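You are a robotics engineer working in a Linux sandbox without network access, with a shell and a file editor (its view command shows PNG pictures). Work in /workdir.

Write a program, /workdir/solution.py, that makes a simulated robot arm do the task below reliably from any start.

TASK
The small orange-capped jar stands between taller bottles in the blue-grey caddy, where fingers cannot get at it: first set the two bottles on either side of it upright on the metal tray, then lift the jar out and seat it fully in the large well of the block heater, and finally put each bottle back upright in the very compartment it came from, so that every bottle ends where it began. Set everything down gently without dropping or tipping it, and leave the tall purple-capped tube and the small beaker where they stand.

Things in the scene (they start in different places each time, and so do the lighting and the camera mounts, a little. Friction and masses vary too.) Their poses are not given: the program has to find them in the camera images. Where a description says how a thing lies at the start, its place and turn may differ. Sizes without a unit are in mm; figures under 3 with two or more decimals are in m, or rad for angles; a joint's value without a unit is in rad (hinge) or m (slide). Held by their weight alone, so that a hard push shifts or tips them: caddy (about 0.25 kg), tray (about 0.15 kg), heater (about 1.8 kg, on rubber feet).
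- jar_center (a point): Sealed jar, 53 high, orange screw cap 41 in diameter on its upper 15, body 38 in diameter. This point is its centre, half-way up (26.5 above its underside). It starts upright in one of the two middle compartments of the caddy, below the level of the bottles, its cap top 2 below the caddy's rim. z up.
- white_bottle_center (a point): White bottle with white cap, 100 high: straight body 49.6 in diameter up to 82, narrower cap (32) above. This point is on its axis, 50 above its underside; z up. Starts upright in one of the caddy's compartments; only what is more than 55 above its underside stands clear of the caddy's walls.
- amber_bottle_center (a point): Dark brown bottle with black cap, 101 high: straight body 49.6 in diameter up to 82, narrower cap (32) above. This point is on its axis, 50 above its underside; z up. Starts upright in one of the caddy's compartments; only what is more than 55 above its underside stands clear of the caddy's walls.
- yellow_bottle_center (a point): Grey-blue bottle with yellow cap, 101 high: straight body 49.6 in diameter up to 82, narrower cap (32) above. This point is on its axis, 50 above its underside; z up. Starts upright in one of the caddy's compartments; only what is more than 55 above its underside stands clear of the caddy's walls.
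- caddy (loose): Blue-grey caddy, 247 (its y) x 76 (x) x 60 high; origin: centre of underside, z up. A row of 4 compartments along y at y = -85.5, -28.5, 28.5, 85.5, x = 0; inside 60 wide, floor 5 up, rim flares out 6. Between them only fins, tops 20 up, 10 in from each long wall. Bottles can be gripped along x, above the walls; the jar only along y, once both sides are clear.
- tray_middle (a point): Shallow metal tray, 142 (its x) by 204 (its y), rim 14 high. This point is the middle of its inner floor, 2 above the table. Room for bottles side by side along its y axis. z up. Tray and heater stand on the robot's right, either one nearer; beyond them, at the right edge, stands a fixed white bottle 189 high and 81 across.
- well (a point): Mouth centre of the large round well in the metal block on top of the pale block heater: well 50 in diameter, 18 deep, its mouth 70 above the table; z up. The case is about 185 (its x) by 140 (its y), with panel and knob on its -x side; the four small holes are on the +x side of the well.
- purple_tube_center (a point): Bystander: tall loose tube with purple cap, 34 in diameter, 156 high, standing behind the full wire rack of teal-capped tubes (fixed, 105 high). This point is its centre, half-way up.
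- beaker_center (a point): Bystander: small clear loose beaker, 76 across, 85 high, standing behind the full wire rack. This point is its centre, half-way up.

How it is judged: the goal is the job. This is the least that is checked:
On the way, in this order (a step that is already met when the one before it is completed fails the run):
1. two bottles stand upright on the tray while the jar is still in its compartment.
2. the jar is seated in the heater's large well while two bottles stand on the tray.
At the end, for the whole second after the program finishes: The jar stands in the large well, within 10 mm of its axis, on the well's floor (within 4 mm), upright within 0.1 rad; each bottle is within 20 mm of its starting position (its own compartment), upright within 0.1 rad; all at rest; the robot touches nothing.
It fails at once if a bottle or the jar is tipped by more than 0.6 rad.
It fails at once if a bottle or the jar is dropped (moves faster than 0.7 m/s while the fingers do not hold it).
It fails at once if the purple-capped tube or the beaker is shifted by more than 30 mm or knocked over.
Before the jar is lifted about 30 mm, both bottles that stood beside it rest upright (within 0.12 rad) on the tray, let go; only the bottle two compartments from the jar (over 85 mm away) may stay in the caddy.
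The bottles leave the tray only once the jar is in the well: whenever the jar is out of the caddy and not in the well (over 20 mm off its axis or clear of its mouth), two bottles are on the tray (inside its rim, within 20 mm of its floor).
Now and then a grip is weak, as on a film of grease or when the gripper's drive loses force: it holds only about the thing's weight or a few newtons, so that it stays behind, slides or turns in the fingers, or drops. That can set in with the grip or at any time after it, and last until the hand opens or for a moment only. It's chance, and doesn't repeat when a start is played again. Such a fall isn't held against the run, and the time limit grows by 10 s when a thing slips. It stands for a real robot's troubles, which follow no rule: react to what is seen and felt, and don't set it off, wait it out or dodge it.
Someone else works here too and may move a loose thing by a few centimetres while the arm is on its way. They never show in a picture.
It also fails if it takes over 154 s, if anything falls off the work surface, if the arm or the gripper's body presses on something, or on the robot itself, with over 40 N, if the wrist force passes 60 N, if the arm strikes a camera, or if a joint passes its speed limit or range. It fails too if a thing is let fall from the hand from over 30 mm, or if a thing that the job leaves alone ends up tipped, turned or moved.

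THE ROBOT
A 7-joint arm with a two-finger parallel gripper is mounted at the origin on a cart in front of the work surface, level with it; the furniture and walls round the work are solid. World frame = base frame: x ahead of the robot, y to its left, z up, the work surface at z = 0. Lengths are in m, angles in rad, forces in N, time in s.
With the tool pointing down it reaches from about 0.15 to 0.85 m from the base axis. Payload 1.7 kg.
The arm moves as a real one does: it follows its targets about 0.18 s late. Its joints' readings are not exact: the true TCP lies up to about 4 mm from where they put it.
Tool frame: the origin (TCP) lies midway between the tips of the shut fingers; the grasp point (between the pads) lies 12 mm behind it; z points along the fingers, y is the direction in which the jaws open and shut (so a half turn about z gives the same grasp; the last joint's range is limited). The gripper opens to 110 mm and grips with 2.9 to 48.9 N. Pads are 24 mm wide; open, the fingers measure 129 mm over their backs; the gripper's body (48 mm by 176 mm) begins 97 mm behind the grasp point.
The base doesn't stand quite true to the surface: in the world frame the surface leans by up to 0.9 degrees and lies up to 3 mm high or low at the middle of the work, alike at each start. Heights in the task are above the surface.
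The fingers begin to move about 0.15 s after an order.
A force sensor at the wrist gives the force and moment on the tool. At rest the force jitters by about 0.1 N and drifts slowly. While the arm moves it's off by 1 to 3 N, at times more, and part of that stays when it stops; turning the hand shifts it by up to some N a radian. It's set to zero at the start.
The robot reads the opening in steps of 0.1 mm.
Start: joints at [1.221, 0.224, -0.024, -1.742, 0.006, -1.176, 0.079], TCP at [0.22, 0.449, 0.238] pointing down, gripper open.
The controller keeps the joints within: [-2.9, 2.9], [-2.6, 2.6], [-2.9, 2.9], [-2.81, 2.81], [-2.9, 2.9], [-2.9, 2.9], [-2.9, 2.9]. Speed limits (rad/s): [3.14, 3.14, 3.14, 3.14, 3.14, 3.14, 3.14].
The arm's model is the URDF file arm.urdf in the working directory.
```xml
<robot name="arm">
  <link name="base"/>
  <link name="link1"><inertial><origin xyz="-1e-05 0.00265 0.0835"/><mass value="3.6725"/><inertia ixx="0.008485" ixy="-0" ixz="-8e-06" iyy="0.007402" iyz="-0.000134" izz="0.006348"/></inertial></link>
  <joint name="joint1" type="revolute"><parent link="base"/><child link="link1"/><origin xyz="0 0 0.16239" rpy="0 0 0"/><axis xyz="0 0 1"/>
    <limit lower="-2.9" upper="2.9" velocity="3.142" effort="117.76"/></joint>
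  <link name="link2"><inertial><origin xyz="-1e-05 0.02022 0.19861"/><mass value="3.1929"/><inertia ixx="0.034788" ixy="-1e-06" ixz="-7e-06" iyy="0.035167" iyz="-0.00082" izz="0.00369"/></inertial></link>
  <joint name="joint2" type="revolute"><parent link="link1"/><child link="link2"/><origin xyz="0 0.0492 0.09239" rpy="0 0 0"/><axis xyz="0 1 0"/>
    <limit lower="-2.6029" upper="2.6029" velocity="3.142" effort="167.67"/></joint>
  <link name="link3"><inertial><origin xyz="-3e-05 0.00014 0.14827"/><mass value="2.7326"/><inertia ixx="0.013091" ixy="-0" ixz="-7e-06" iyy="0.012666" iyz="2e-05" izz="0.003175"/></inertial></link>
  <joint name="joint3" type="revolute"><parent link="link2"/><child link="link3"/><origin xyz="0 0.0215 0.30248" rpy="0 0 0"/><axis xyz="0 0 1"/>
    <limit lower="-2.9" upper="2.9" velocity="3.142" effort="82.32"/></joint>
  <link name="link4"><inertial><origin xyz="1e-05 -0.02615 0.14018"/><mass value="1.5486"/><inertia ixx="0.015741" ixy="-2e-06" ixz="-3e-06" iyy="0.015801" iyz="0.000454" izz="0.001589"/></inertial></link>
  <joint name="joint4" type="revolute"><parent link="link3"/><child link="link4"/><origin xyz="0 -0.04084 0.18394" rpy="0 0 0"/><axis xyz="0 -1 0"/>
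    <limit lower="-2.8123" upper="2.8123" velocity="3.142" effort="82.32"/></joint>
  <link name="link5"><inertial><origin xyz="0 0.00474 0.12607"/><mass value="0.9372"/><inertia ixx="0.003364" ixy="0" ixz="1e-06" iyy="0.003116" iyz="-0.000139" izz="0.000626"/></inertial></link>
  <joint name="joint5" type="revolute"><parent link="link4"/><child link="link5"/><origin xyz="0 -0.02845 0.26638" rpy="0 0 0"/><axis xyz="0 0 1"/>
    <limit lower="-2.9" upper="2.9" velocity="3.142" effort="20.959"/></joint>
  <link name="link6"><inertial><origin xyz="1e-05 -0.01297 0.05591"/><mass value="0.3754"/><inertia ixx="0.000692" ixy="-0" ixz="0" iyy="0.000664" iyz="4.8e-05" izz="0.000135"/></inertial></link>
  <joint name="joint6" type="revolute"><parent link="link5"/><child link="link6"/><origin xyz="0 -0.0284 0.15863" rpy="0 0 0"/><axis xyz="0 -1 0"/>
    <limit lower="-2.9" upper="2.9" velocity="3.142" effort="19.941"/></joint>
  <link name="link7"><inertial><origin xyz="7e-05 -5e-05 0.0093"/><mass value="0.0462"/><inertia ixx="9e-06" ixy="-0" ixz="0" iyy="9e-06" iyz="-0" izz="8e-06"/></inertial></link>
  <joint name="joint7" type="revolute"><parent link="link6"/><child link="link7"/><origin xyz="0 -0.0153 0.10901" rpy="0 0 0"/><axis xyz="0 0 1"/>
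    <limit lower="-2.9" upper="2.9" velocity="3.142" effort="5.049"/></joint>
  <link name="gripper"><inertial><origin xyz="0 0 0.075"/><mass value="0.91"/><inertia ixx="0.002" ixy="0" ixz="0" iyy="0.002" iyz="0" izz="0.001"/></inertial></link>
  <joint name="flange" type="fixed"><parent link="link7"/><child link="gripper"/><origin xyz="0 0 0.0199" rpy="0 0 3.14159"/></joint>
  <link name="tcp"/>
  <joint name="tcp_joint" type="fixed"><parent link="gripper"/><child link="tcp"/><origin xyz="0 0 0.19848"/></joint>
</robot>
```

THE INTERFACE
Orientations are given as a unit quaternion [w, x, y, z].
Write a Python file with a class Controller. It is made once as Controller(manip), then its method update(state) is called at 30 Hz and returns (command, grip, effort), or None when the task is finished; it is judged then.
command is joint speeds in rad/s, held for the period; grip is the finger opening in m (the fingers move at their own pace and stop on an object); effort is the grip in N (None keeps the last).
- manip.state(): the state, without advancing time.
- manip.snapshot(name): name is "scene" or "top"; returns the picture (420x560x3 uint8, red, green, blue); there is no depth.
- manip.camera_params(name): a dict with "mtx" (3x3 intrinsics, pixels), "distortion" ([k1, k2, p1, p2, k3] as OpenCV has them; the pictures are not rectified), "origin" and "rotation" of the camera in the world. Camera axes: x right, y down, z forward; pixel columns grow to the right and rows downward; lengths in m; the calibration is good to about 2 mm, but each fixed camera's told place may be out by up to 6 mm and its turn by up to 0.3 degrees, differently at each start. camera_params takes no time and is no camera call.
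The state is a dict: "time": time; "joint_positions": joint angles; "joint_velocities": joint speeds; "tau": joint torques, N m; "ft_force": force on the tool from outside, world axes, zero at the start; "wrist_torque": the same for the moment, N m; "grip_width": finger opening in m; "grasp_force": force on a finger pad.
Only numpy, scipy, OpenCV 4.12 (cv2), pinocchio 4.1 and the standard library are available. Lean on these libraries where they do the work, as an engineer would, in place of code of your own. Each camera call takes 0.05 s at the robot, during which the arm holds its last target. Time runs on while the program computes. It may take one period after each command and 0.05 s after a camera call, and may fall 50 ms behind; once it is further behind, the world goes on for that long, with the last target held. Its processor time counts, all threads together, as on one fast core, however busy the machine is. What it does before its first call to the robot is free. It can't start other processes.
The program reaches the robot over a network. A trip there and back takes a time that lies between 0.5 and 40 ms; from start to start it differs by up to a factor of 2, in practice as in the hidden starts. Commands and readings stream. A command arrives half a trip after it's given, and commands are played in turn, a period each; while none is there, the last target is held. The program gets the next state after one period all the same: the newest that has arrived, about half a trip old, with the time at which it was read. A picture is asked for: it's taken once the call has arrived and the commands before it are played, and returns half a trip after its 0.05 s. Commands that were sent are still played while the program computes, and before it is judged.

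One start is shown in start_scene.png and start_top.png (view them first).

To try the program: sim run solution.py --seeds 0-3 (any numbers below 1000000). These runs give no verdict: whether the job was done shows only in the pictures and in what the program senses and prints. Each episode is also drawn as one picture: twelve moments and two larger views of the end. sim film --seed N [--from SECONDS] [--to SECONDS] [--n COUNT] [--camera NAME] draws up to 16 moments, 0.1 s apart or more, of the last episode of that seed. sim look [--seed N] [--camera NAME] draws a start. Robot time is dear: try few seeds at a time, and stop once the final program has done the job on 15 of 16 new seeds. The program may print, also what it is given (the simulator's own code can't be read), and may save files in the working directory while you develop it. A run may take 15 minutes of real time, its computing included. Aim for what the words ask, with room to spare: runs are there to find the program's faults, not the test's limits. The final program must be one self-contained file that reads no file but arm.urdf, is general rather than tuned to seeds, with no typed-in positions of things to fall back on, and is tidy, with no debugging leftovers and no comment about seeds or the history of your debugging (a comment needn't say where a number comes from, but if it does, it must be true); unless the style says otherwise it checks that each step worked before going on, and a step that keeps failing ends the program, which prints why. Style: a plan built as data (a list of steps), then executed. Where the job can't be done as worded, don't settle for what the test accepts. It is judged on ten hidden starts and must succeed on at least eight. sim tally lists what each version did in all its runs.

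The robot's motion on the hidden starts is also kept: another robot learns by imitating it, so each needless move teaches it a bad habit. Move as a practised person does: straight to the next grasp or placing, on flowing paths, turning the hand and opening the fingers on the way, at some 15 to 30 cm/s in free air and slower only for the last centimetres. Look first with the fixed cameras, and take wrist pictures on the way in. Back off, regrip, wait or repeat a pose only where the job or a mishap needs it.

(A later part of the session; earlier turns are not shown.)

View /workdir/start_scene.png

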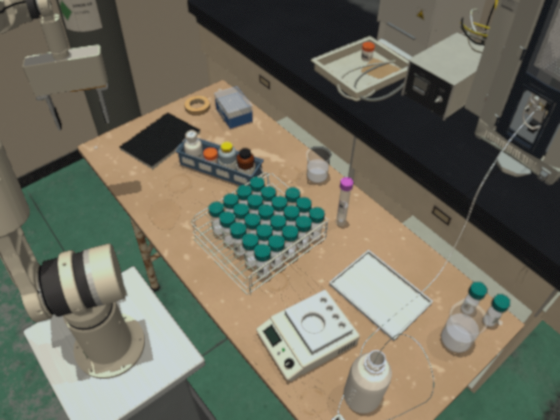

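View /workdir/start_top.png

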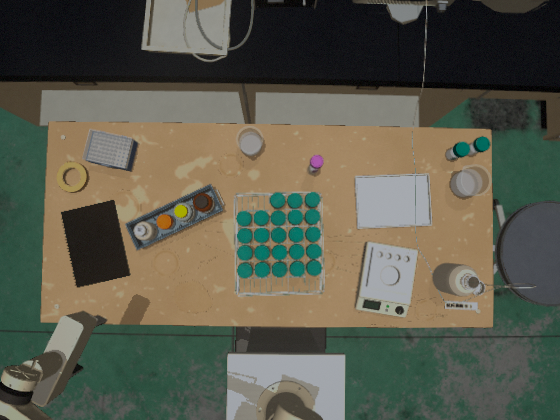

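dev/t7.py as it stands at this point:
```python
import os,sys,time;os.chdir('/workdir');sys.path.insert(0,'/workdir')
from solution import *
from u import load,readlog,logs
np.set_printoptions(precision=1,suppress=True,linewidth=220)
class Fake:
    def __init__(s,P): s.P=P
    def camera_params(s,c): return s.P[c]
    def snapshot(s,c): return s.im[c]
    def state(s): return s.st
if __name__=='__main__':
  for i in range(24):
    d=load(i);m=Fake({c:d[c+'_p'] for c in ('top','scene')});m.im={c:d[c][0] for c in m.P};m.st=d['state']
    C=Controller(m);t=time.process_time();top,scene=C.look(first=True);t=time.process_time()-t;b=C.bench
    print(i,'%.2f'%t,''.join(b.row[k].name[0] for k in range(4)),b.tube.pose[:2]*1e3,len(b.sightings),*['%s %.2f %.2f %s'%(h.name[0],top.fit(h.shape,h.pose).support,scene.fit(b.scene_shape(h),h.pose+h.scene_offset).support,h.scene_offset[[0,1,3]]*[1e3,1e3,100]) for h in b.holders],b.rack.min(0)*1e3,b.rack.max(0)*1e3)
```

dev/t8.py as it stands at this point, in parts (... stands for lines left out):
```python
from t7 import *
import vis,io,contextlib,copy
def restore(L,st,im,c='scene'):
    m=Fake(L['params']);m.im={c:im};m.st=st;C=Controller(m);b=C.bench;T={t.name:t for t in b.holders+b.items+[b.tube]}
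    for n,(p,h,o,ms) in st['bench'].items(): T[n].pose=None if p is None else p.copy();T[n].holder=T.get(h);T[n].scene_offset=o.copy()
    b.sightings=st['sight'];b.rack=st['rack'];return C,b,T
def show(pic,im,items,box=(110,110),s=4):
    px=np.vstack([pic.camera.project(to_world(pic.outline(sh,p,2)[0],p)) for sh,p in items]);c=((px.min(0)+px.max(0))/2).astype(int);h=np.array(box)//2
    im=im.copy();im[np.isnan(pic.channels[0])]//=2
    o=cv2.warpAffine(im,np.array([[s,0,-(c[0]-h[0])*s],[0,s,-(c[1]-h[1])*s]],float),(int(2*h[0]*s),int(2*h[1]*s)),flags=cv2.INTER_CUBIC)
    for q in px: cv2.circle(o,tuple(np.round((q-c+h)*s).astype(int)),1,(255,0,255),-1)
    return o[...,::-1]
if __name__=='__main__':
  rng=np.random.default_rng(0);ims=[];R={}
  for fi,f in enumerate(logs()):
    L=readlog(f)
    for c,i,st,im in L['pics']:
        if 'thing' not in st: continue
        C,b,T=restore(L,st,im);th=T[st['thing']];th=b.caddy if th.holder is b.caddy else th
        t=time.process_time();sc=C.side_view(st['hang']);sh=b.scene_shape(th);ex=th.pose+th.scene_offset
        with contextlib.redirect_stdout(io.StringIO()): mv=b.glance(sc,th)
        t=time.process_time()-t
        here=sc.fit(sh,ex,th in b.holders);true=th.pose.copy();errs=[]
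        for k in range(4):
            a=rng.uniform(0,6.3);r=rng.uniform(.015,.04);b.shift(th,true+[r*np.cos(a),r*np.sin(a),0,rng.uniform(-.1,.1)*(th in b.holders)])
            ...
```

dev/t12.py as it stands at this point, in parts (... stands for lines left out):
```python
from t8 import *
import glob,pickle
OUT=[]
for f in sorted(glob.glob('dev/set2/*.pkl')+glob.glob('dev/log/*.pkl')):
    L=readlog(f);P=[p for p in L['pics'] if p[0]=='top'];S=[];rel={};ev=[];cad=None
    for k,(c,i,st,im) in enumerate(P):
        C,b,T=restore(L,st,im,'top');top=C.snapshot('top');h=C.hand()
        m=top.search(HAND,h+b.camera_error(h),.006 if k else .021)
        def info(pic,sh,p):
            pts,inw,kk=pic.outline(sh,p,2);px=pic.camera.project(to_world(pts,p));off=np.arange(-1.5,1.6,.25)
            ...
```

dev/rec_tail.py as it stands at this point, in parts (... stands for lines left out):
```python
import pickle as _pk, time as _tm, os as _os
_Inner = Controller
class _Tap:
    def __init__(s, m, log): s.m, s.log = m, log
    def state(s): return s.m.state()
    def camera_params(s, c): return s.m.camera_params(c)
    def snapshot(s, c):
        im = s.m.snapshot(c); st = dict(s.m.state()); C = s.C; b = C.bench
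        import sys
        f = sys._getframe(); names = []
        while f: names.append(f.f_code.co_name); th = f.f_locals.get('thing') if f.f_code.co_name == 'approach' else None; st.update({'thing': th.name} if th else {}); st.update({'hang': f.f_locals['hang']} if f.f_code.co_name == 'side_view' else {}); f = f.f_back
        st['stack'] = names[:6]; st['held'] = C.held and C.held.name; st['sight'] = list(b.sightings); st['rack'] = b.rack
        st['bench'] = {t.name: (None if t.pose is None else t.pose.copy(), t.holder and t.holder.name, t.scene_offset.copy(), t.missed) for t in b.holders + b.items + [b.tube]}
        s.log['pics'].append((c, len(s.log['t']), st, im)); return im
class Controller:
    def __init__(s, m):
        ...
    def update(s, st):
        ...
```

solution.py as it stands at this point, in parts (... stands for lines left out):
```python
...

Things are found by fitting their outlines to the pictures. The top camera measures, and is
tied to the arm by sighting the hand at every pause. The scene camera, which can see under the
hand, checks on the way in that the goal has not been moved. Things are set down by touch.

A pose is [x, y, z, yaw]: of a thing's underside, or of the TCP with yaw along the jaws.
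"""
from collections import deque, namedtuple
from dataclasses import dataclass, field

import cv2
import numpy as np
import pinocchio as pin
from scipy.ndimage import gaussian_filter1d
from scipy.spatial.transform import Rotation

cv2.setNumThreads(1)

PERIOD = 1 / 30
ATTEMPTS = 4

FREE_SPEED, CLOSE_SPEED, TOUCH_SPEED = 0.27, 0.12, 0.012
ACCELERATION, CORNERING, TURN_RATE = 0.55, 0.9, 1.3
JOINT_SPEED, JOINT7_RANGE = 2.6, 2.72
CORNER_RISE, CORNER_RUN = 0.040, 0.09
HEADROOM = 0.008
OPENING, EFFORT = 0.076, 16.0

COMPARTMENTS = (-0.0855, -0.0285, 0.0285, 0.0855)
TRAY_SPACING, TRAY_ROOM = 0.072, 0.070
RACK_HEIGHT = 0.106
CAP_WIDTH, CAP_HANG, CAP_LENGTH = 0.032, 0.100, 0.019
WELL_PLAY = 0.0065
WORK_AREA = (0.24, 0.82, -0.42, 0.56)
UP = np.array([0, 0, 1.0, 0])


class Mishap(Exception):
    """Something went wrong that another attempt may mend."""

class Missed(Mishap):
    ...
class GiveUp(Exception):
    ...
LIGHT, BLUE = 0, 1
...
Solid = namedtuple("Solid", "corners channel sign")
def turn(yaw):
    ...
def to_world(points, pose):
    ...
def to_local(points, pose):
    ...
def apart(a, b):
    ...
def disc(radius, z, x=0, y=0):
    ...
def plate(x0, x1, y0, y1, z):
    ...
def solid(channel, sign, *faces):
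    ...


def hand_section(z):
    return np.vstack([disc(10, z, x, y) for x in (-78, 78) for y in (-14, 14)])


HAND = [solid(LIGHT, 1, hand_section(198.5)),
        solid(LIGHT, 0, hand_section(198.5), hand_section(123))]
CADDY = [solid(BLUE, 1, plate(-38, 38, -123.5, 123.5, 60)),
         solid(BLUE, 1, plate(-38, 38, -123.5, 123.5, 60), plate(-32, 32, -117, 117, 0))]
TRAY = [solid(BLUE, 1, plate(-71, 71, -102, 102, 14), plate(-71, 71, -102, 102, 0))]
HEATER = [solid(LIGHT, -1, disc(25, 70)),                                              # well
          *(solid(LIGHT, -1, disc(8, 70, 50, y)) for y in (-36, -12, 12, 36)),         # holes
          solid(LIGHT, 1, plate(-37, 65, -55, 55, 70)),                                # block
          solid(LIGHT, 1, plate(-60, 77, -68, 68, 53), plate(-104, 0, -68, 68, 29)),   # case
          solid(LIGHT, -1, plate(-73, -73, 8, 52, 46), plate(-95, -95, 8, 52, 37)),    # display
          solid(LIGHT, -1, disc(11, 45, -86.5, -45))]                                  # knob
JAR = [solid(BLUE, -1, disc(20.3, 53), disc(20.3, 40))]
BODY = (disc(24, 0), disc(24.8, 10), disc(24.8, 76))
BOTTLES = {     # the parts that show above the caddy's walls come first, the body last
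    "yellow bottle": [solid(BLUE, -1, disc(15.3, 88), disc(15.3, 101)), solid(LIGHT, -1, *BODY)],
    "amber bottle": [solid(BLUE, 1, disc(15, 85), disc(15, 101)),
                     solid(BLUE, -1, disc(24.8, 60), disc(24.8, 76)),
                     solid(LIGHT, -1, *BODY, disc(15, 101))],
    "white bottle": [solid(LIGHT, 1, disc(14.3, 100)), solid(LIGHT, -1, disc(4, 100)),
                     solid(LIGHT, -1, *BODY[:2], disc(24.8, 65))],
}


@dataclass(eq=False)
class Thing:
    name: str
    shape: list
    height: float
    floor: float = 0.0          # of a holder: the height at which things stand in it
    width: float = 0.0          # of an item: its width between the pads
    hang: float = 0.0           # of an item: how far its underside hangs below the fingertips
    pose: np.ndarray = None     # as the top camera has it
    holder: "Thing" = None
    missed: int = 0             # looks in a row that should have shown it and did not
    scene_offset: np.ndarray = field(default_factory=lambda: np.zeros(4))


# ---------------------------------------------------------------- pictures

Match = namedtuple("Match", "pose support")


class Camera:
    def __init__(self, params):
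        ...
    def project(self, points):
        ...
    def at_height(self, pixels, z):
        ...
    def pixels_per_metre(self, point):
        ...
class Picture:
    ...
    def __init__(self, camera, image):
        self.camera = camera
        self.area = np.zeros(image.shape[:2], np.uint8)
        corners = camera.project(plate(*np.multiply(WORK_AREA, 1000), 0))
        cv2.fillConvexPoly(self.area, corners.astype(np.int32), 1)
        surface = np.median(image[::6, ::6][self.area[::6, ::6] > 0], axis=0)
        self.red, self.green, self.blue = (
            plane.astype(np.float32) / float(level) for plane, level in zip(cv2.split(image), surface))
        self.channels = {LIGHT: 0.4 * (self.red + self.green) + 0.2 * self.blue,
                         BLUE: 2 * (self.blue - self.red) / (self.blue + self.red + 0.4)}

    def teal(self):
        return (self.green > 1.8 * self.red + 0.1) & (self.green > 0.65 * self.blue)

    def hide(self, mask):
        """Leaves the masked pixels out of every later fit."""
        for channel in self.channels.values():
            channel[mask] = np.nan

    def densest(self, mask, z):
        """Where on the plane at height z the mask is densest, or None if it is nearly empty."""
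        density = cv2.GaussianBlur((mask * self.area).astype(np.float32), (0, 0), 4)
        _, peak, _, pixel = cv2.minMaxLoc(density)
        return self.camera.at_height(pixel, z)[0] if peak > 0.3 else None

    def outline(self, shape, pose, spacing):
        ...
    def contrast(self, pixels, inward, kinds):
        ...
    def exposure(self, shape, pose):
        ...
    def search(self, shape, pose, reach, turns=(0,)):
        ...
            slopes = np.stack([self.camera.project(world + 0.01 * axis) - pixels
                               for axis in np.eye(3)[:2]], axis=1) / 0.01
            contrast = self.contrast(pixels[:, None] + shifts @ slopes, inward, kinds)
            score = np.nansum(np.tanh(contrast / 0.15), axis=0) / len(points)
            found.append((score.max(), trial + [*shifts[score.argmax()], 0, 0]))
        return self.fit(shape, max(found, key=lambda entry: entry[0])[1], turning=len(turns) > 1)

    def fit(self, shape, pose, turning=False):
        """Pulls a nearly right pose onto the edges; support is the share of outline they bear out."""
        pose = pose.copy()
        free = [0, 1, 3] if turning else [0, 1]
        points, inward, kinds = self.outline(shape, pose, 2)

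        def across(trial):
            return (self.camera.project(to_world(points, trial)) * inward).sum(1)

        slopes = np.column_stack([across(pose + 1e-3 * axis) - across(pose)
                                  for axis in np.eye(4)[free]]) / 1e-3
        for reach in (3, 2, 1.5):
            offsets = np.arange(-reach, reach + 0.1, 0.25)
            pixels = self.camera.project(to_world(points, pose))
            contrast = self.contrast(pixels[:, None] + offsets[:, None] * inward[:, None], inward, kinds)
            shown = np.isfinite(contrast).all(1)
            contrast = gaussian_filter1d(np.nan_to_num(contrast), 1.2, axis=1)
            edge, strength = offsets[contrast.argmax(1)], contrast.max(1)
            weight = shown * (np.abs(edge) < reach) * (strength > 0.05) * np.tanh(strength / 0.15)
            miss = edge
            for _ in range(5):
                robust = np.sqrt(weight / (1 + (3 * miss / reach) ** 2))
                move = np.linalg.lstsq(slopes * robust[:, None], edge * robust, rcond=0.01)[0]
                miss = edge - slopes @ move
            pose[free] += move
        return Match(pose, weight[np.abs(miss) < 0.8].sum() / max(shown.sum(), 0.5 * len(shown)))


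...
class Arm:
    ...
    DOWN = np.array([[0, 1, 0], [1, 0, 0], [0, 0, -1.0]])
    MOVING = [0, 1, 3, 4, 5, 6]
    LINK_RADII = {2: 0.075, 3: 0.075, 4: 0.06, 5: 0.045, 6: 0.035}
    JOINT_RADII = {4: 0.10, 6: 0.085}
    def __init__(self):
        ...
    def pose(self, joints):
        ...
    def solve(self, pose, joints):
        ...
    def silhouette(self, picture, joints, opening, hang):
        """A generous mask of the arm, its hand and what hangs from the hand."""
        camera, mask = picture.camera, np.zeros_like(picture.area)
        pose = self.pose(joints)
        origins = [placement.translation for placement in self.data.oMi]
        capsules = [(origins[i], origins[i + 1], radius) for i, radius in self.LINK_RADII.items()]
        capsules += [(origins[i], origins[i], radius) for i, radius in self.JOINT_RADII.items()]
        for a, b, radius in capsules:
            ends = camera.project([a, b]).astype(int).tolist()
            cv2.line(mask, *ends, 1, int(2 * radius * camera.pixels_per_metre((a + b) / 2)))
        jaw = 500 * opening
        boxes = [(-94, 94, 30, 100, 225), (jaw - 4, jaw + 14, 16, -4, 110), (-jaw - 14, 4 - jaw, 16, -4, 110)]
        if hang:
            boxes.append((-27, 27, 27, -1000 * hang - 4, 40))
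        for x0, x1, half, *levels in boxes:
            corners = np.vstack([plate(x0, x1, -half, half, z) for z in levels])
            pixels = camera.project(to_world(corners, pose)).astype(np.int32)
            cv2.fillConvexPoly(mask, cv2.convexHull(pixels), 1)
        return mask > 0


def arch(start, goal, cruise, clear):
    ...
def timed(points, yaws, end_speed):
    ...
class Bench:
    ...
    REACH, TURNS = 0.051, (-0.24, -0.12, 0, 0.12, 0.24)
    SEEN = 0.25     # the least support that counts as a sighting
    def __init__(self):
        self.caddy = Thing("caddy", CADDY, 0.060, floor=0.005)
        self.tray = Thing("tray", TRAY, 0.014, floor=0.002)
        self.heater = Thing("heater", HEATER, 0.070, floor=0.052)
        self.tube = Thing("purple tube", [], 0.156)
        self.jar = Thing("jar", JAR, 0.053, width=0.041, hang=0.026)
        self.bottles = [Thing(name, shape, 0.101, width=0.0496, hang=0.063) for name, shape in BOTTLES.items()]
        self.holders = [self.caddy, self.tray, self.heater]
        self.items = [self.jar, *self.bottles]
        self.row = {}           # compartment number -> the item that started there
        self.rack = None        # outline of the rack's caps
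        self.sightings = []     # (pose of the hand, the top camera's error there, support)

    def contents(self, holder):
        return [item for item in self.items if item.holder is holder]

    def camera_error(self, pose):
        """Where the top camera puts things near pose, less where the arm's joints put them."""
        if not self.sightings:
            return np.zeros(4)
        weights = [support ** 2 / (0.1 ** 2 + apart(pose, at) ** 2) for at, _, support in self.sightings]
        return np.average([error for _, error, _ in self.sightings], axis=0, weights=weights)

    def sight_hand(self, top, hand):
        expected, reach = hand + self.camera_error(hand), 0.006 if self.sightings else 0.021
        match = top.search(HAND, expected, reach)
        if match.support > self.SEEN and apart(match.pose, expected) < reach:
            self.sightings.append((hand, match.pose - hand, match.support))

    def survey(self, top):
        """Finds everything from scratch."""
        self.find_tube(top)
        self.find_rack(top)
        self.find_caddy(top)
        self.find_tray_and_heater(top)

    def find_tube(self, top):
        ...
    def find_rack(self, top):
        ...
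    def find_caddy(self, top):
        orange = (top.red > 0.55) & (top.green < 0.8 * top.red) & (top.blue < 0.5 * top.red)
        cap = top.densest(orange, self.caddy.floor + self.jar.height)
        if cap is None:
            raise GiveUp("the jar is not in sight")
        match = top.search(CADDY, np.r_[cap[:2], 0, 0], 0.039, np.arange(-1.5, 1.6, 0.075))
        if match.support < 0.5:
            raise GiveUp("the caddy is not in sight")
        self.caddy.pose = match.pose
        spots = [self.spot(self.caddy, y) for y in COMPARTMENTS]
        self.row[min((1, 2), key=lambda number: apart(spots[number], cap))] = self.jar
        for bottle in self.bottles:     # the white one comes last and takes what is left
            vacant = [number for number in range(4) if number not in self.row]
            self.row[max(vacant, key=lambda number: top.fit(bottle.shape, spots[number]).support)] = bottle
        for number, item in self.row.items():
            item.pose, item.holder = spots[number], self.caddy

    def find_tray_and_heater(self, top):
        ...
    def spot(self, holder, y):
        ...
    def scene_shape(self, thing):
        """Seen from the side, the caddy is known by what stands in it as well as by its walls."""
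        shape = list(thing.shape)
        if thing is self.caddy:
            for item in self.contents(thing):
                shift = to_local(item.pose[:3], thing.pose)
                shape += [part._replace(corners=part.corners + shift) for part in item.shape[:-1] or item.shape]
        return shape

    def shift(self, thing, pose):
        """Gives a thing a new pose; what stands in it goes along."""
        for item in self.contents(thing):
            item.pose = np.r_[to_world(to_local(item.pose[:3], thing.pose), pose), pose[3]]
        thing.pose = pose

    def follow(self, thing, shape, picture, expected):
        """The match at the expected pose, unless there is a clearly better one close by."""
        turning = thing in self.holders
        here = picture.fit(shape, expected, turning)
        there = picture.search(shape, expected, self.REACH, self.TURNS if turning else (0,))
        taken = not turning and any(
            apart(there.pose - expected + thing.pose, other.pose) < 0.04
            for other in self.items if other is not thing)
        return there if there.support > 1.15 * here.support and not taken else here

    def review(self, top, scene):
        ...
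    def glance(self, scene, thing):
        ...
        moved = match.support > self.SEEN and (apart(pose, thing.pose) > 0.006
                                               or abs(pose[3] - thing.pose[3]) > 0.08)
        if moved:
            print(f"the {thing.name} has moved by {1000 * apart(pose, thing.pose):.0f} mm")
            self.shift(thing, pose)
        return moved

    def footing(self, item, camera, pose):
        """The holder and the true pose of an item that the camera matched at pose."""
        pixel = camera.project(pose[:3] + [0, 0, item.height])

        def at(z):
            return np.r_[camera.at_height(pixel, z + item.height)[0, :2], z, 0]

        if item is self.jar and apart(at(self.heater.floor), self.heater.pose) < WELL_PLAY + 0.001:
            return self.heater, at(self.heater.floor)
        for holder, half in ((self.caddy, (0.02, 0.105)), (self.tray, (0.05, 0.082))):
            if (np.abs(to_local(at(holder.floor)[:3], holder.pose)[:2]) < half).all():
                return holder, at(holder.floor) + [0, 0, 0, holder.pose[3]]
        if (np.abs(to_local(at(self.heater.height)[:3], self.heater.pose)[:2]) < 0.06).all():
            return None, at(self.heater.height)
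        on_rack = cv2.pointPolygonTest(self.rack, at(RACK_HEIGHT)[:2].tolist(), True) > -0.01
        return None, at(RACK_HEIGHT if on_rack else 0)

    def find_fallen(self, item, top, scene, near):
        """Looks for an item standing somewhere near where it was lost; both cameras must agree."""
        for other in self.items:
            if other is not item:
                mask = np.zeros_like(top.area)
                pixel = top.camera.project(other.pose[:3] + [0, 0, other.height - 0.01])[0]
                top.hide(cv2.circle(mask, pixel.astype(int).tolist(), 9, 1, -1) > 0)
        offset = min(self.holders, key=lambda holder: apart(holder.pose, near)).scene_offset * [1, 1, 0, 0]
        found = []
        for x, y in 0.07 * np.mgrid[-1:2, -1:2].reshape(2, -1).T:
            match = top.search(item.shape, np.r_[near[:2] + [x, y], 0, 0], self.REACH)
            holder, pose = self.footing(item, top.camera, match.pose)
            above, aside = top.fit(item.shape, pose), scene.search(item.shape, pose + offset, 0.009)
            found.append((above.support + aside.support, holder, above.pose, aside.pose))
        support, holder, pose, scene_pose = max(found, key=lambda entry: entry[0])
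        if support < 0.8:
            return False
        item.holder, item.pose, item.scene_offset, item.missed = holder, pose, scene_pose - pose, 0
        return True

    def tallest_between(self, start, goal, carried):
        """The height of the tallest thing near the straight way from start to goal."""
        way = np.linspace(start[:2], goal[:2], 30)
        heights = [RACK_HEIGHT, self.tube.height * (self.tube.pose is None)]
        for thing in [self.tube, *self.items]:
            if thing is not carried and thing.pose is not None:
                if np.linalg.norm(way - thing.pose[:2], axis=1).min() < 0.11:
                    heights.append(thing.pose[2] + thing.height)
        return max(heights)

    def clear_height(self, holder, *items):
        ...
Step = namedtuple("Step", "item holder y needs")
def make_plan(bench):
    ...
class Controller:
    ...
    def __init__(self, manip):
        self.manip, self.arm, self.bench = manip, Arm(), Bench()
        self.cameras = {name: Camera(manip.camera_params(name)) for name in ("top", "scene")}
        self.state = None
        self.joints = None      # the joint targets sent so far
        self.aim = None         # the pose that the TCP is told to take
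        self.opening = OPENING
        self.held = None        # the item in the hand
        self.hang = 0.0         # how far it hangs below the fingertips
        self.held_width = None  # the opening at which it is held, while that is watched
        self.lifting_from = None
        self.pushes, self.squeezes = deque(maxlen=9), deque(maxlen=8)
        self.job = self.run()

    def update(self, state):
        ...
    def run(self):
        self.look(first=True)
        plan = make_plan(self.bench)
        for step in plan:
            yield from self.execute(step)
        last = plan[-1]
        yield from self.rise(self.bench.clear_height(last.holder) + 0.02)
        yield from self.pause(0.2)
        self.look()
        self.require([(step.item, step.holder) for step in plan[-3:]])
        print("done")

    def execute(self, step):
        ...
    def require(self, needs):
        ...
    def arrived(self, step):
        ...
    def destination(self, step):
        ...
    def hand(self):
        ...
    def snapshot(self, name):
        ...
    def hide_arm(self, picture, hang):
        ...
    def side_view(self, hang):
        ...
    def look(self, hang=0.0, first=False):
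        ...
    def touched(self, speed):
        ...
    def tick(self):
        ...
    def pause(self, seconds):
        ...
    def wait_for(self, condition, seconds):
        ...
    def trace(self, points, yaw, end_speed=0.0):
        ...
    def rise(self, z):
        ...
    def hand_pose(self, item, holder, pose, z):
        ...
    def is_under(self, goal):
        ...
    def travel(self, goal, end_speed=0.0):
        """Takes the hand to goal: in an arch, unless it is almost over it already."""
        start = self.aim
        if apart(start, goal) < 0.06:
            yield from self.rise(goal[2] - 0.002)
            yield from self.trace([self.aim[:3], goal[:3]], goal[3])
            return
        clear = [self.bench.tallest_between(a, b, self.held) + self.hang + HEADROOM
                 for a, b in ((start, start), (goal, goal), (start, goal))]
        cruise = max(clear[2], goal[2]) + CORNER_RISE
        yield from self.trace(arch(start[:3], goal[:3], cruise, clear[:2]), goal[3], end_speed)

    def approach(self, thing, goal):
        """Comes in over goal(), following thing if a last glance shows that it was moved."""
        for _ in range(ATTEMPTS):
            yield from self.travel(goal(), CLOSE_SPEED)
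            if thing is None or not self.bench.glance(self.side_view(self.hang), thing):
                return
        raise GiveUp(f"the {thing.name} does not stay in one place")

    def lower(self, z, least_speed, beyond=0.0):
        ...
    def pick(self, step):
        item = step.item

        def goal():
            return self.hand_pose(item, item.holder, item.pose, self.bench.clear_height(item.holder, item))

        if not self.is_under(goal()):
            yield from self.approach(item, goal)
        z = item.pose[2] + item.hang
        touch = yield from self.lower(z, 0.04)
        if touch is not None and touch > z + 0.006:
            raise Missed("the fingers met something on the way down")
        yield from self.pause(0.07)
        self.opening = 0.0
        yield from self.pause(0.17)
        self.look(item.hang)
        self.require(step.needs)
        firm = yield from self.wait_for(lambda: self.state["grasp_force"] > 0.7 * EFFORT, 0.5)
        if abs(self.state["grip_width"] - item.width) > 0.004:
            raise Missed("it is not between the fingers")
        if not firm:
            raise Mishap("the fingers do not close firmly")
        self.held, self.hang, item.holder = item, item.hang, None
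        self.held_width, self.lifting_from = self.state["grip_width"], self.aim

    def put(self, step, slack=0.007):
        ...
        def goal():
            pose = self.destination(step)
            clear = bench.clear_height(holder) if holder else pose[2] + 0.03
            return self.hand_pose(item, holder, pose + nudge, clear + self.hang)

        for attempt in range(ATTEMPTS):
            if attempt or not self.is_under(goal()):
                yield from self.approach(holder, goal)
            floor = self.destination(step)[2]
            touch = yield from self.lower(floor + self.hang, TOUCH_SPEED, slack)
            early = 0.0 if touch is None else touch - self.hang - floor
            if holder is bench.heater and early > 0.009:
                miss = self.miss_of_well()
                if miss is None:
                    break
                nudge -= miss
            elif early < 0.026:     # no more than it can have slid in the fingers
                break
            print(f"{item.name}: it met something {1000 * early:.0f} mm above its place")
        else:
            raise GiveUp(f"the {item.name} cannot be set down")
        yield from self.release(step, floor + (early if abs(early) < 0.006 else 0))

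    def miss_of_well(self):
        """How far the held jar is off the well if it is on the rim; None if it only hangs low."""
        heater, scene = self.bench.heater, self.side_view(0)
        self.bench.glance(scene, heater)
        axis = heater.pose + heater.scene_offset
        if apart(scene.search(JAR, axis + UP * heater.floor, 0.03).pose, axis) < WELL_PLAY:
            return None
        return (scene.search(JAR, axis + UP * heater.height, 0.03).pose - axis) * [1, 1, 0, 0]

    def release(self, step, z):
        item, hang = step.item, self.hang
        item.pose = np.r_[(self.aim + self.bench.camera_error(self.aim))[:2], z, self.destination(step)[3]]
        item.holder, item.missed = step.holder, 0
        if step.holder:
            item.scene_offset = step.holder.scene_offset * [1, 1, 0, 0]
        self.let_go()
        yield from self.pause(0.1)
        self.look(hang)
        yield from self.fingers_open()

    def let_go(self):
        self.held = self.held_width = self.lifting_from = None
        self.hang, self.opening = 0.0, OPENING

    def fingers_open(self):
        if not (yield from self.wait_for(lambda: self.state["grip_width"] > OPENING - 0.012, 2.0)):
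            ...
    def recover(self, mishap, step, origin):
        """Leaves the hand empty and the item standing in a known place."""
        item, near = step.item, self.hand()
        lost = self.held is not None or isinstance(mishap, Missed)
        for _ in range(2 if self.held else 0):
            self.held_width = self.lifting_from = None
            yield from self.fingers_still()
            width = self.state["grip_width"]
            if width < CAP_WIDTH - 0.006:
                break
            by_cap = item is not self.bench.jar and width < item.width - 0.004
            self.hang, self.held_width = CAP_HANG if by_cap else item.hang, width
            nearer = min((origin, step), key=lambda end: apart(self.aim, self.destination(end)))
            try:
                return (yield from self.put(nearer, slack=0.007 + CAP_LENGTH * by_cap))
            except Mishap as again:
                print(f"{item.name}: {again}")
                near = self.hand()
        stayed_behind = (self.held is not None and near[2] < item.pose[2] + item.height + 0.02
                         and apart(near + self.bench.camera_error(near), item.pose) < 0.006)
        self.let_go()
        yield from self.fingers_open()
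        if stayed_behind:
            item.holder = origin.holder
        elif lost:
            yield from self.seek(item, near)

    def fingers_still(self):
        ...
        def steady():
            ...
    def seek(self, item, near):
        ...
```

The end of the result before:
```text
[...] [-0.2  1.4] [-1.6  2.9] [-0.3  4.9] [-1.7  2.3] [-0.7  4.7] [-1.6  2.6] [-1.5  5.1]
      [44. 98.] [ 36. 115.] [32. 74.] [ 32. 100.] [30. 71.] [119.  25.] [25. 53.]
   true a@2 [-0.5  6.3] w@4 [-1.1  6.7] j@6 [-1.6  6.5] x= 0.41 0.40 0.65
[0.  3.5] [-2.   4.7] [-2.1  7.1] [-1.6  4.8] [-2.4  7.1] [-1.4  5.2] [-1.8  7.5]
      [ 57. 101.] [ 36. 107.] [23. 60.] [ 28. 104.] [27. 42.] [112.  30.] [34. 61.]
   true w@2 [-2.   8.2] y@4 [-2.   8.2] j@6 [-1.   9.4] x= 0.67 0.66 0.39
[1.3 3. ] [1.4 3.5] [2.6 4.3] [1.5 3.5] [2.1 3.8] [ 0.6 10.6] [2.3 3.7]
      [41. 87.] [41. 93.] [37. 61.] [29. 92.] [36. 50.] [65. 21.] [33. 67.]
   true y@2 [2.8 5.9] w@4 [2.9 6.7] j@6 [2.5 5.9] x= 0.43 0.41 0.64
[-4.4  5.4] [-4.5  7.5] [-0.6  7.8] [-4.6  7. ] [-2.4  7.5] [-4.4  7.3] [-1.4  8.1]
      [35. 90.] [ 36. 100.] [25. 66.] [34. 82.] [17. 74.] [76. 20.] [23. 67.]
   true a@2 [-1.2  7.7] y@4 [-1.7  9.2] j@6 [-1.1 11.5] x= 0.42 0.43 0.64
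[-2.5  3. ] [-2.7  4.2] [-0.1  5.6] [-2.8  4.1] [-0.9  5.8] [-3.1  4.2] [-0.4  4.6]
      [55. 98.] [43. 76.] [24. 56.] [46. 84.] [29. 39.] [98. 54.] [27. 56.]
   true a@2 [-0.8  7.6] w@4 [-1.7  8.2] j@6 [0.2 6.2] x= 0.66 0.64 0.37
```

```bash
cd /workdir/dev; cat > t13.py <<'E'
import pickle,numpy as np
np.set_printoptions(precision=1,suppress=True)
OUT=pickle.load(open('cal.pkl','rb'))
def basis(p): x,y=p[0]-.46,p[1]-.05;return np.array([[1,0,x,-y],[0,1,y,x]])
def est(S,p,dz,sp=.003):
    A=np.vstack([basis(h) for h,e in S]);b=np.hstack([e-dz*(h[:2]-[.46,.05])/(1.39-h[2]-.19)*1.0 for h,e in S])
    return basis(p)@np.linalg.solve(A.T@A+np.diag([0,0,1,1])*(.0008/sp)**2,A.T@b)
for dz in (0,.003,.006):
 for useb in (0,1):
  R=[];RB=[]
  for S,ev in OUT:
    S=[(s[0],s[1]) for s in S]
    if abs(S[5][1]-S[3][1]).max()>.004:S[5]=S[3]
    n,k,h,p,_=[e for e in ev if e[0]=='jar'][0]
    X=S[:6]+([(e[2],(e[3]-e[2])[:2]+dz*(e[2][:2]-[.46,.05])/1.13) for e in ev if e[0]!='jar']*2 if useb else [])
    R.append((p-h)[:2]-est(X,h,dz))
    RB+=[(e[3]-e[2])[:2]-est(S[:6],e[2],dz)+[0,(est(S[:e[1]-1],S[e[1]-1][0],dz)-est(S[:6],S[e[1]-1][0],dz))[1]*-1*-1] for e in ev if e[0]!='jar']
  R=np.array(R)*1e3;RB=np.array(RB)*1e3;print(dz,useb,'jar',R.mean(0),R.std(0),np.linalg.norm(R,axis=1).max().round(1),'bottle',RB.mean(0),RB.std(0))
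E
python3 t13.py
```

```text
0 0 jar [0.2 1.8] [0.4 1. ] 3.0 bottle [0.  1.2] [0.4 1.3]
0 1 jar [0.2 0.8] [0.6 1.1] 2.5 bottle [0.  1.2] [0.4 1.3]
0.003 0 jar [0.3 1.1] [0.6 1. ] 2.5 bottle [0.1 0.1] [0.4 1.7]
0.003 1 jar [0.3 0.6] [0.8 1.1] 2.4 bottle [0.1 0.1] [0.4 1.7]
0.006 0 jar [0.5 0.4] [0.8 1. ] 2.3 bottle [ 0.3 -1. ] [0.6 2.1]
0.006 1 jar [0.3 0.4] [1.1 1.1] 2.4 bottle [ 0.3 -1. ] [0.6 2.1]
```

```bash
cd /workdir; python3 - <<'E'
s=open('solution.py').read()
def rep(a,b):
    global s
    assert s.count(a)==1,(s.count(a),a); s=s.replace(a,b)
def block(a,b,new):
    global s
    i=s.index(a);j=s.index(b,i) if b else len(s); s=s[:i]+new+s[j:]
s=s.replace("198.5","200").replace("hand_section(123)","hand_section(124)")
rep("from collections import deque, namedtuple\n","from collections import deque, namedtuple\nfrom copy import copy\n")
rep("from scipy.spatial","from scipy.optimize import least_squares\nfrom scipy.spatial")
rep('''    def densest(''','''    def cover(self, mask, corners):
        """Draws the convex body with these corners into a mask."""
        cv2.fillConvexPoly(mask, cv2.convexHull(self.camera.project(corners).astype(np.int32)), 1)

    def without(self, placed):
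        """A copy in which the given (shape, pose) pairs are hidden."""
        mask, other = np.zeros_like(self.area), copy(self)
        for shape, pose in placed:
            self.cover(mask, to_world(np.vstack([part.corners for part in shape]), pose))
        other.channels = {key: channel.copy() for key, channel in self.channels.items()}
        other.hide(mask > 0)
        return other

    def densest(''')
rep("""        corners = camera.project(plate(*np.multiply(WORK_AREA, 1000), 0))
        cv2.fillConvexPoly(self.area, corners.astype(np.int32), 1)
""","""        self.cover(self.area, plate(*WORK_AREA, 0))
""")
rep("WORK_AREA = (0.24, 0.82, -0.42, 0.56)","WORK_AREA = (240, 820, -420, 560)    # x and y ranges in which things are looked for, mm")
rep("""            pixels = camera.project(to_world(corners, pose)).astype(np.int32)
            cv2.fillConvexPoly(mask, cv2.convexHull(pixels), 1)
""","""            picture.cover(mask, to_world(corners, pose))
""")
rep("def fit(self, shape, pose, turning=False):","def fit(self, shape, pose, turning=False, reaches=(3, 2, 1.5)):")
rep("for reach in (3, 2, 1.5):","for reach in reaches:")
rep("""        self.sightings = []     # (pose of the hand, the top camera's error there, support)
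""","""        self.sightings = []     # (pose of the hand, the top camera's error there)
        self.skew = np.zeros(4)  # the top camera's error as shift in x and y, scale and roll
""")
block("    def camera_error(","    def survey(",'''    @staticmethod
    def skew_effect(pose):
        x, y = pose[:2] - np.mean(np.reshape(WORK_AREA, (2, 2)), axis=1) / 1000
        return np.array([[1, 0, x, -y], [0, 1, y, x]])

    def camera_error(self, pose):
        """Where the top camera puts things near pose, less where the arm's joints put them."""
        return np.r_[self.skew_effect(pose) @ self.skew, 0, 0]

    def sight_hand(self, top, hand):
        expected, reach = hand + self.camera_error(hand), 0.006 if self.sightings else 0.021
        match = top.search(HAND, expected, reach)
        if match.support < self.SEEN or apart(match.pose, expected) > reach:
            return
        self.sightings.append((hand, (match.pose - hand)[:2]))
        rows = np.vstack([self.skew_effect(at) for at, _ in self.sightings] + [0.3 * np.eye(4)[2:]])
        errors = np.concatenate([error for _, error in self.sightings] + [np.zeros(2)])
        self.skew = least_squares(lambda skew: 1000 * (rows @ skew - errors), self.skew,
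                                  jac=lambda _: 1000 * rows, loss="soft_l1", f_scale=1.5).x

''')
rep("key=lambda number: top.fit(bottle.shape, spots[number]).support)] = bottle","key=lambda number: top.fit(bottle.upper, spots[number]).support)] = bottle")
rep("for part in item.shape[:-1] or item.shape]","for part in item.upper]")
rep('''np.zeros(4))


# ---------------------------------------------------------------- pictures''','''np.zeros(4))

    @property
    def upper(self):
        """The parts of an item that show when it stands in the caddy."""
        return self.shape[:-1] or self.shape


# ---------------------------------------------------------------- pictures''')
rep("BOTTLES = {     # the parts that show above the caddy's walls come first, the body last","BOTTLES = {     # the body comes last")
block("    def follow(","    def footing(",'''    def apart_from(self, item, picture, sideways):
        """The picture with the other standing items hidden."""
        return picture.without([(other.shape, other.pose + sideways * other.scene_offset)
                                for other in self.items if other is not item])

    def moved_to(self, thing, shape, picture, expected):
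        """A thing's new pose, if the picture clearly favours that over the expected one."""
        turning = thing in self.holders
        here = picture.fit(shape, expected, turning, reaches=(1.5,))
        there = picture.search(shape, expected, self.REACH, self.TURNS if turning else (0,))
        far = apart(there.pose, expected) > 0.011 or abs(there.pose[3] - expected[3]) > 0.1
        return there.pose if far and there.support > max(1.25 * here.support, 0.35) else None

    def review(self, top, scene):
        """Updates all that the top camera has a clear view of, and notes how the other sees it."""
        self.find_tube(top)
        for thing in self.holders + self.items:
            is_holder, in_caddy = thing in self.holders, thing.holder is self.caddy
            shape = thing.upper if in_caddy else thing.shape
            if top.exposure(shape, thing.pose) < 0.85:
                continue
            view = top if is_holder else self.apart_from(thing, top, False)
            pose = None if in_caddy else self.moved_to(thing, shape, view, thing.pose)
            match = view.fit(shape, thing.pose if pose is None else pose, is_holder)
            thing.missed = 0 if match.support > self.SEEN else thing.missed + 1
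            if thing.missed:
                continue
            if is_holder or apart(match.pose, thing.pose) > 0.004:
                self.shift(thing, match.pose)
            if not in_caddy:
                self.compare_views(thing, scene)

    def compare_views(self, thing, scene):
        shape = self.scene_shape(thing)
        if scene.exposure(shape, thing.pose) > 0.6:
            reach = 0.006 if thing.scene_offset.any() else 0.021
            match = scene.search(shape, thing.pose + thing.scene_offset, reach)
            if match.support > self.SEEN:
                thing.scene_offset = scene.fit(shape, match.pose, thing in self.holders).pose - thing.pose

    def glance(self, scene, thing):
        """Follows a thing and its holder in the scene camera; tells whether it has been moved."""
        before = thing.pose
        if thing.holder is not None:
            self.glance(scene, thing.holder)
        if thing.holder is not self.caddy:
            view = scene if thing in self.holders else self.apart_from(thing, scene, True)
            pose = self.moved_to(thing, self.scene_shape(thing), view, thing.pose + thing.scene_offset)
            if pose is not None:
                self.shift(thing, pose - thing.scene_offset)
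        return thing.pose is not before

    def shows(self, scene, item):
        """Whether the scene camera sees an item upright in its place."""
        return scene.search(item.upper, item.pose + item.holder.scene_offset, 0.006).support > self.SEEN

''')
block("        for other in self.items:\n            if other is not item:\n                mask","        offset = min(self.holders","""        top, scene = self.apart_from(item, top, False), self.apart_from(item, scene, True)
""")
rep('''            found.append((above.support''','''            found.append((above.support''')
rep('''            above, aside = top.fit(item.shape, pose), scene.search(item.shape, pose + offset, 0.009)
''','''            shape = item.upper if holder is self.caddy else item.shape
            above, aside = top.fit(shape, pose), scene.search(shape, pose + offset, 0.009)
''')
rep('''            if thing is None or not self.bench.glance(self.side_view(self.hang), thing):
                return
''','''            before = thing and thing.pose
            if thing is None or not self.bench.glance(self.side_view(self.hang), thing):
                return
            print(f"the {thing.name} has been moved by {1000 * apart(thing.pose, before):.0f} mm")
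''')
rep('''        yield from self.rise(self.bench.clear_height(last.holder) + 0.02)
        yield from self.pause(0.2)
        self.look()
        self.require([(step.item, step.holder) for step in plan[-3:]])
''','''        yield from self.rise(self.bench.clear_height(last.holder) + 0.04)
        yield from self.pause(0.2)
        _, scene = self.look()
        self.require([(step.item, step.holder) for step in plan[-3:]])
        if not self.bench.shows(scene, last.item):
            raise GiveUp(f"the {last.item.name} is not seen standing in the {last.holder.name}")
''')
block("            if holder is bench.heater and early > 0.009:","            print(f\"{item.name}: it met",'''            miss = self.miss_of_place(step, early) if holder and early > 0.008 else None
            if miss is not None:
                nudge -= miss
            elif early < 0.026:     # no more than it can have slid in the fingers
                break
''')
block("    def miss_of_well(","    def let_go(",'''    def miss_of_place(self, step, early):
        """After an early touch: how far aside the item is caught, or None if it just hangs low."""
        scene, shape = self.side_view(0), step.item.upper
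        self.bench.glance(scene, step.holder)
        place = self.destination(step) + step.holder.scene_offset
        down, caught = (scene.search(shape, place + UP * z, 0.027) for z in (0, early))
        if step.holder is self.bench.tray or down.support < 0.4 or apart(down.pose, place) < PLAY:
            return None
        return (caught.pose - place) * [1, 1, 0, 0]

    def release(self, step, z):
        item, hang, yaw = step.item, self.hang, self.destination(step)[3]
        self.let_go()
        yield from self.pause(0.1)
        self.look(hang)
        item.pose = np.r_[(self.aim + self.bench.camera_error(self.aim))[:2], z, yaw]
        item.holder, item.missed = step.holder, 0
        if step.holder:
            item.scene_offset = step.holder.scene_offset * [1, 1, 0, 0]
        yield from self.fingers_open()

''')
s=s.replace("WELL_PLAY","PLAY")
rep("PLAY = 0.0065","PLAY = 0.007                         # how far off its place a thing can stand in well or compartment")
rep("PLAY + 0.001","PLAY")
rep('''            is_holder, in_caddy = thing in self.holders, thing.holder is self.caddy
            shape = thing.upper if in_caddy else thing.shape
            if top.exposure(shape, thing.pose) < 0.85:''','''            is_holder, in_caddy = thing in self.holders, thing.holder is self.caddy
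            shape = thing.upper if in_caddy else thing.shape
            if thing is self.taken or top.exposure(shape, thing.pose) < 0.85:''')
rep("for other in self.items if other is not item])","for other in self.items if other not in (item, self.taken)])")
rep("""        self.row = {}  ""","""        self.taken = None       # the item that has been picked up and is not yet standing again
        self.row = {}  """)
rep("""        self.held, self.hang, item.holder = item, item.hang, None
""","""        self.bench.taken, item.holder, self.hang = item, None, item.hang
""")
rep("""        item.holder, item.missed = step.holder, 0
""","""        item.holder, item.missed, self.bench.taken = step.holder, 0, None
""")
rep("""        item.holder, item.pose, item.scene_offset, item.missed = holder, pose, scene_pose - pose, 0
""","""        item.holder, item.pose, item.scene_offset = holder, pose, scene_pose - pose
        item.missed, self.taken = 0, None
""")
rep("        self.held = None        # the item in the hand\n        self.hang = 0.0         # how far it hangs below the fingertips\n","        self.hang = 0.0         # how far the held item hangs below the fingertips\n")
rep("self.held = self.held_width = self.lifting_from = None","self.held_width = self.lifting_from = None")
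rep("tallest_between(a, b, self.held)","tallest_between(a, b)")
rep("def tallest_between(self, start, goal, carried)","def tallest_between(self, start, goal)")
rep("thing is not carried and","thing is not self.taken and")
rep("""        item, near = step.item, self.hand()
        lost = self.held is not None or isinstance(mishap, Missed)
        for _ in range(2 if self.held else 0):""","""        item, near = step.item, self.hand()
        lifted = self.bench.taken is item
        for _ in range(2 if lifted else 0):""")
rep("stayed_behind = (self.held is not None and","stayed_behind = (lifted and")
rep("""            item.holder = origin.holder
        elif lost:""","""            item.holder, self.bench.taken = origin.holder, None
        elif lifted or isinstance(mishap, Missed):""")
open('solution.py','w').write(s)
E
sed -i "s/st\['held'\] = C.held and C.held.name/st['skew'] = b.skew.copy(); st['held'] = b.taken and b.taken.name/" dev/rec_tail.py
cd dev; python3 - <<'E'
s=open('t8.py').read()
s=s.replace("b.sightings=st['sight'];","b.sightings=[(x[0],x[1][:2]) for x in st['sight']];b.taken=T.get(st['held']);b.skew=st.get('skew',np.r_[b.sightings[-1][1],0,0] if b.sightings else np.zeros(4));")
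s=s.replace("enumerate(logs())","enumerate(sorted(__import__('glob').glob(sys.argv[1])))")
s=s.replace("        t=time.process_time();sc=","""        if 'skew' not in st:
            if fi==5 and st['time']>34 or fi==2 and 35.4<st['time']<36.5: continue
            k=max(j for j,p in enumerate(L['pics']) if p[1]<i and p[0]=='scene' and 'look' in p[2]['stack']);C2=restore(L,*L['pics'][k][2:])[0];b.compare_views(th,C2.side_view(.06))
        t=time.process_time();sc=""")
s=s.replace("""        for k in range(4):
""","""        keep={t:t.pose.copy() for t in b.items}
        for k in range(4):
            for t_,p_ in keep.items(): t_.pose=p_.copy()
            th.pose=true.copy()
""")
open('t8.py','w').write(s)
E
OMP_NUM_THREADS=1 python3 t8.py 'dev/set2/*'; OMP_NUM_THREADS=1 python3 t7.py | cut -c1-130
```

View /workdir/dev/z.png

```text
0 7.9 tray False sup 0.72 [ 6.5 -0.5  0.  -4.8] [6.6 6.5 6.6 6.5]
2 35.3 caddy False sup 0.69 [-0.2 -2.5  0.  -0.4] [2.4 2.6 2.4 8.6]
5 30.1 white bottle False sup 0.40 [0.7 0.4 0.  0. ] [ 0.7 27.2  0.8  0.7]
caddy 38 sup [0.44 0.46 0.59] drift [1.06 2.45 3.44] cpu 0.037 moved 0.0 err [1.1  2.6  8.55]
tray 19 sup [0.   0.27 0.67] drift [0.32 1.85 7.21] cpu 0.020 moved 3.0 err [0.31 0.62 6.57]
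heater 8 sup [0.55 0.62 0.67] drift [0.24 0.31 0.34] cpu 0.050 moved 0.0 err [0.23 0.33 0.36]
amber bottle 5 sup [0.57 0.58 0.68] drift [0.83 0.96 0.99] cpu 0.025 moved 0.0 err [0.81 0.94 1.  ]
yellow bottle 5 sup [0.58 0.63 0.73] drift [0.46 0.5  0.52] cpu 0.026 moved 0.0 err [0.38 0.51 0.58]
white bottle 5 sup [0.4  0.4  0.49] drift [0.59 1.51 1.95] cpu 0.025 moved 0.0 err [ 0.7   2.04 27.24]
0 0.48 wjya [669.  -39.3] 1 c 0.94 0.57 [-4.2  2.7 -0.5] t 0.90 0.52 [-3.   1.1 -0.1] h 0.65 0.69 [-6.5 -2.6 -1. ] [365.1 -79.9] [
1 0.46 ayjw [632.4 -75. ] 1 c 0.98 0.54 [ 6.5 -5.9 -0.1] t 0.91 0.73 [ 6.8 -6.5  0. ] h 0.70 0.71 [ 5.4 -9.5 -0.6] [357.2 -72.1] [
2 0.45 ajwy [666.3  -7.3] 1 c 0.93 0.54 [-8.5  4.1 -0.1] t 0.93 0.64 [-6.1  6.5  0. ] h 0.80 0.67 [-8.8  2.3 -0.2] [365.5 -79.6] [
3 0.43 wyja [672.3 -59.1] 1 c 0.99 0.47 [-2.2  2.5 -0.8] t 0.89 0.73 [ 1.2  6.6 -0.1] h 0.71 0.71 [-2.   3.4 -0.3] [361.1 -86.1] [
4 0.47 ywja [636.5 -27.5] 1 c 0.99 0.69 [-1.5  1.2  1. ] t 0.94 0.78 [5.  0.2 0.9] h 0.63 0.64 [-1.3 -5.5 -0.1] [356.1 -77.5] [570
5 0.47 wjay [641.  -3.] 1 c 0.99 0.53 [-2.8  0.4  0.4] t 0.96 0.81 [5.5 1.3 0.9] h 0.65 0.59 [ 0.5 -5.  -0.4] [361.7 -79.4] [576.6
6 0.39 yjwa [636.5  -8.7] 1 c 0.98 0.47 [ 2.2  7.5 -0.5] t 0.76 0.73 [3.7 7.5 0.1] h 0.74 0.74 [ 2.   4.8 -1. ] [361.5 -81.2] [576
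7 0.45 ayjw [652.  -27.1] 1 c 1.00 0.63 [-4.9  0.6 -0. ] t 0.94 0.76 [-5.3  1.9  0. ] h 0.75 0.68 [-8.6 -2.6 -1.2] [364.2 -80.1] [
8 0.43 yjwa [708.6 -65. ] 1 c 0.90 0.53 [-8.7  5.6  0.6] t 0.92 0.56 [-8.3  3.9  0.5] h 0.76 0.63 [-8.5  1.2 -0.5] [366.9 -77.9] [
9 0.47 wyja [681.3 -65.3] 1 c 0.99 0.57 [ 5.1 -0.2 -0.2] t 0.96 0.84 [11.   3.4  0.5] h 0.66 0.60 [ 5.5 -2.3 -0.9] [359.7 -82.2] [
10 0.45 yajw [651.9 -26.1] 1 c 0.98 0.50 [ 4.7  6.7 -0. ] t 0.92 0.72 [4.3 2.1 0.1] h 0.74 0.72 [ 3.8 -0.4 -0.8] [363.2 -76. ] [57
11 0.46 wajy [680.8 -30. ] 1 c 0.99 0.66 [-1.1 -2.2 -0.1] t 0.90 0.64 [ 0.7 -0.2 -0.2] h 0.84 0.71 [-1.4 -3.5 -0.6] [353.6 -81.3] 
12 0.41 wjya [684.8  -0.3] 1 c 0.99 0.51 [-1.6 -7.7 -0.2] t 0.93 0.77 [ 4.3 -5.5  0.7] h 0.63 0.62 [ -0.7 -11.1  -0.4] [362.6 -74.
13 0.46 yjwa [651.6 -36.9] 1 c 0.98 0.48 [-4.8 -0.9 -1.1] t 0.83 0.66 [-3.3  0.1 -0.3] h 0.78 0.78 [-5.2 -2.7 -0.4] [364.8 -78.4] 
14 0.38 wajy [690.5 -10.8] 1 c 0.95 0.52 [ 1.6  2.7 -0.5] t 0.91 0.71 [ 1.8  2.  -0.1] h 0.78 0.69 [ 0.2 -1.3 -1. ] [357.9 -73.7] 
15 0.50 yajw [673.  -89.9] 1 c 0.98 0.65 [ 3.4 -3.1 -0.8] t 0.91 0.73 [ 2.3 -3.9 -0.7] h 0.65 0.69 [-2.1 -7.4 -1.2] [360.7 -76.7] 
16 0.41 wjya [707.6 -35.6] 1 c 0.99 0.42 [ 7.2  7.3 -1.4] t 0.94 0.60 [ 6.6 10.9 -0.4] h 0.75 0.67 [ 3.6  5.7 -1.2] [356.8 -84.3] 
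17 0.40 yjaw [683.8 -88.5] 1 c 0.99 0.68 [3.3 0.8 0.2] t 0.94 0.75 [9.1 2.5 0.7] h 0.68 0.64 [ 4.4 -3.5 -0.4] [355.  -76.9] [571.9
18 0.43 wyja [686.  -43.6] 1 c 0.99 0.52 [ 1.8 -6.3 -1.1] t 0.94 0.70 [ 3.2 -7.4 -0.1] h 0.68 0.64 [ -1.7 -11.2  -0.8] [365.  -73.
19 0.40 yajw [679.  -28.1] 1 c 0.97 0.51 [-14.5  -6.    0.5] t 0.93 0.72 [-11.6  -5.7   0.3] h 0.73 0.67 [-13.2  -9.2  -0.4] [365.
20 0.40 wjya [682.7 -60.8] 1 c 0.98 0.62 [ 0.4  5.8 -0. ] t 0.75 0.58 [ 0.6 -0.1  0.3] h 0.76 0.59 [-0.1 -1.9 -0.8] [365.3 -75.2] 
21 0.40 wjya [621.5 -12.7] 1 c 0.99 0.55 [ 4.8  4.9 -1.2] t 0.61 0.55 [ 4.3  7.4 -0.3] h 0.75 0.59 [ 2.3  2.5 -1. ] [359.1 -85.7] 
22 0.45 yajw [702.4 -36.2] 1 c 0.81 0.43 [ -6.6 -11.1   0.2] t 0.94 0.75 [-4.2  3.   0.5] h 0.73 0.67 [-7.8  0.  -0.3] [360.4 -81.
23 0.47 wjay [704.  -62.9] 1 c 0.99 0.67 [-1.5  5.6  0.4] t 0.93 0.66 [1.  5.8 0.6] h 0.90 0.76 [-2.6  0.5 -0.4] [363.8 -82.3] [57
```

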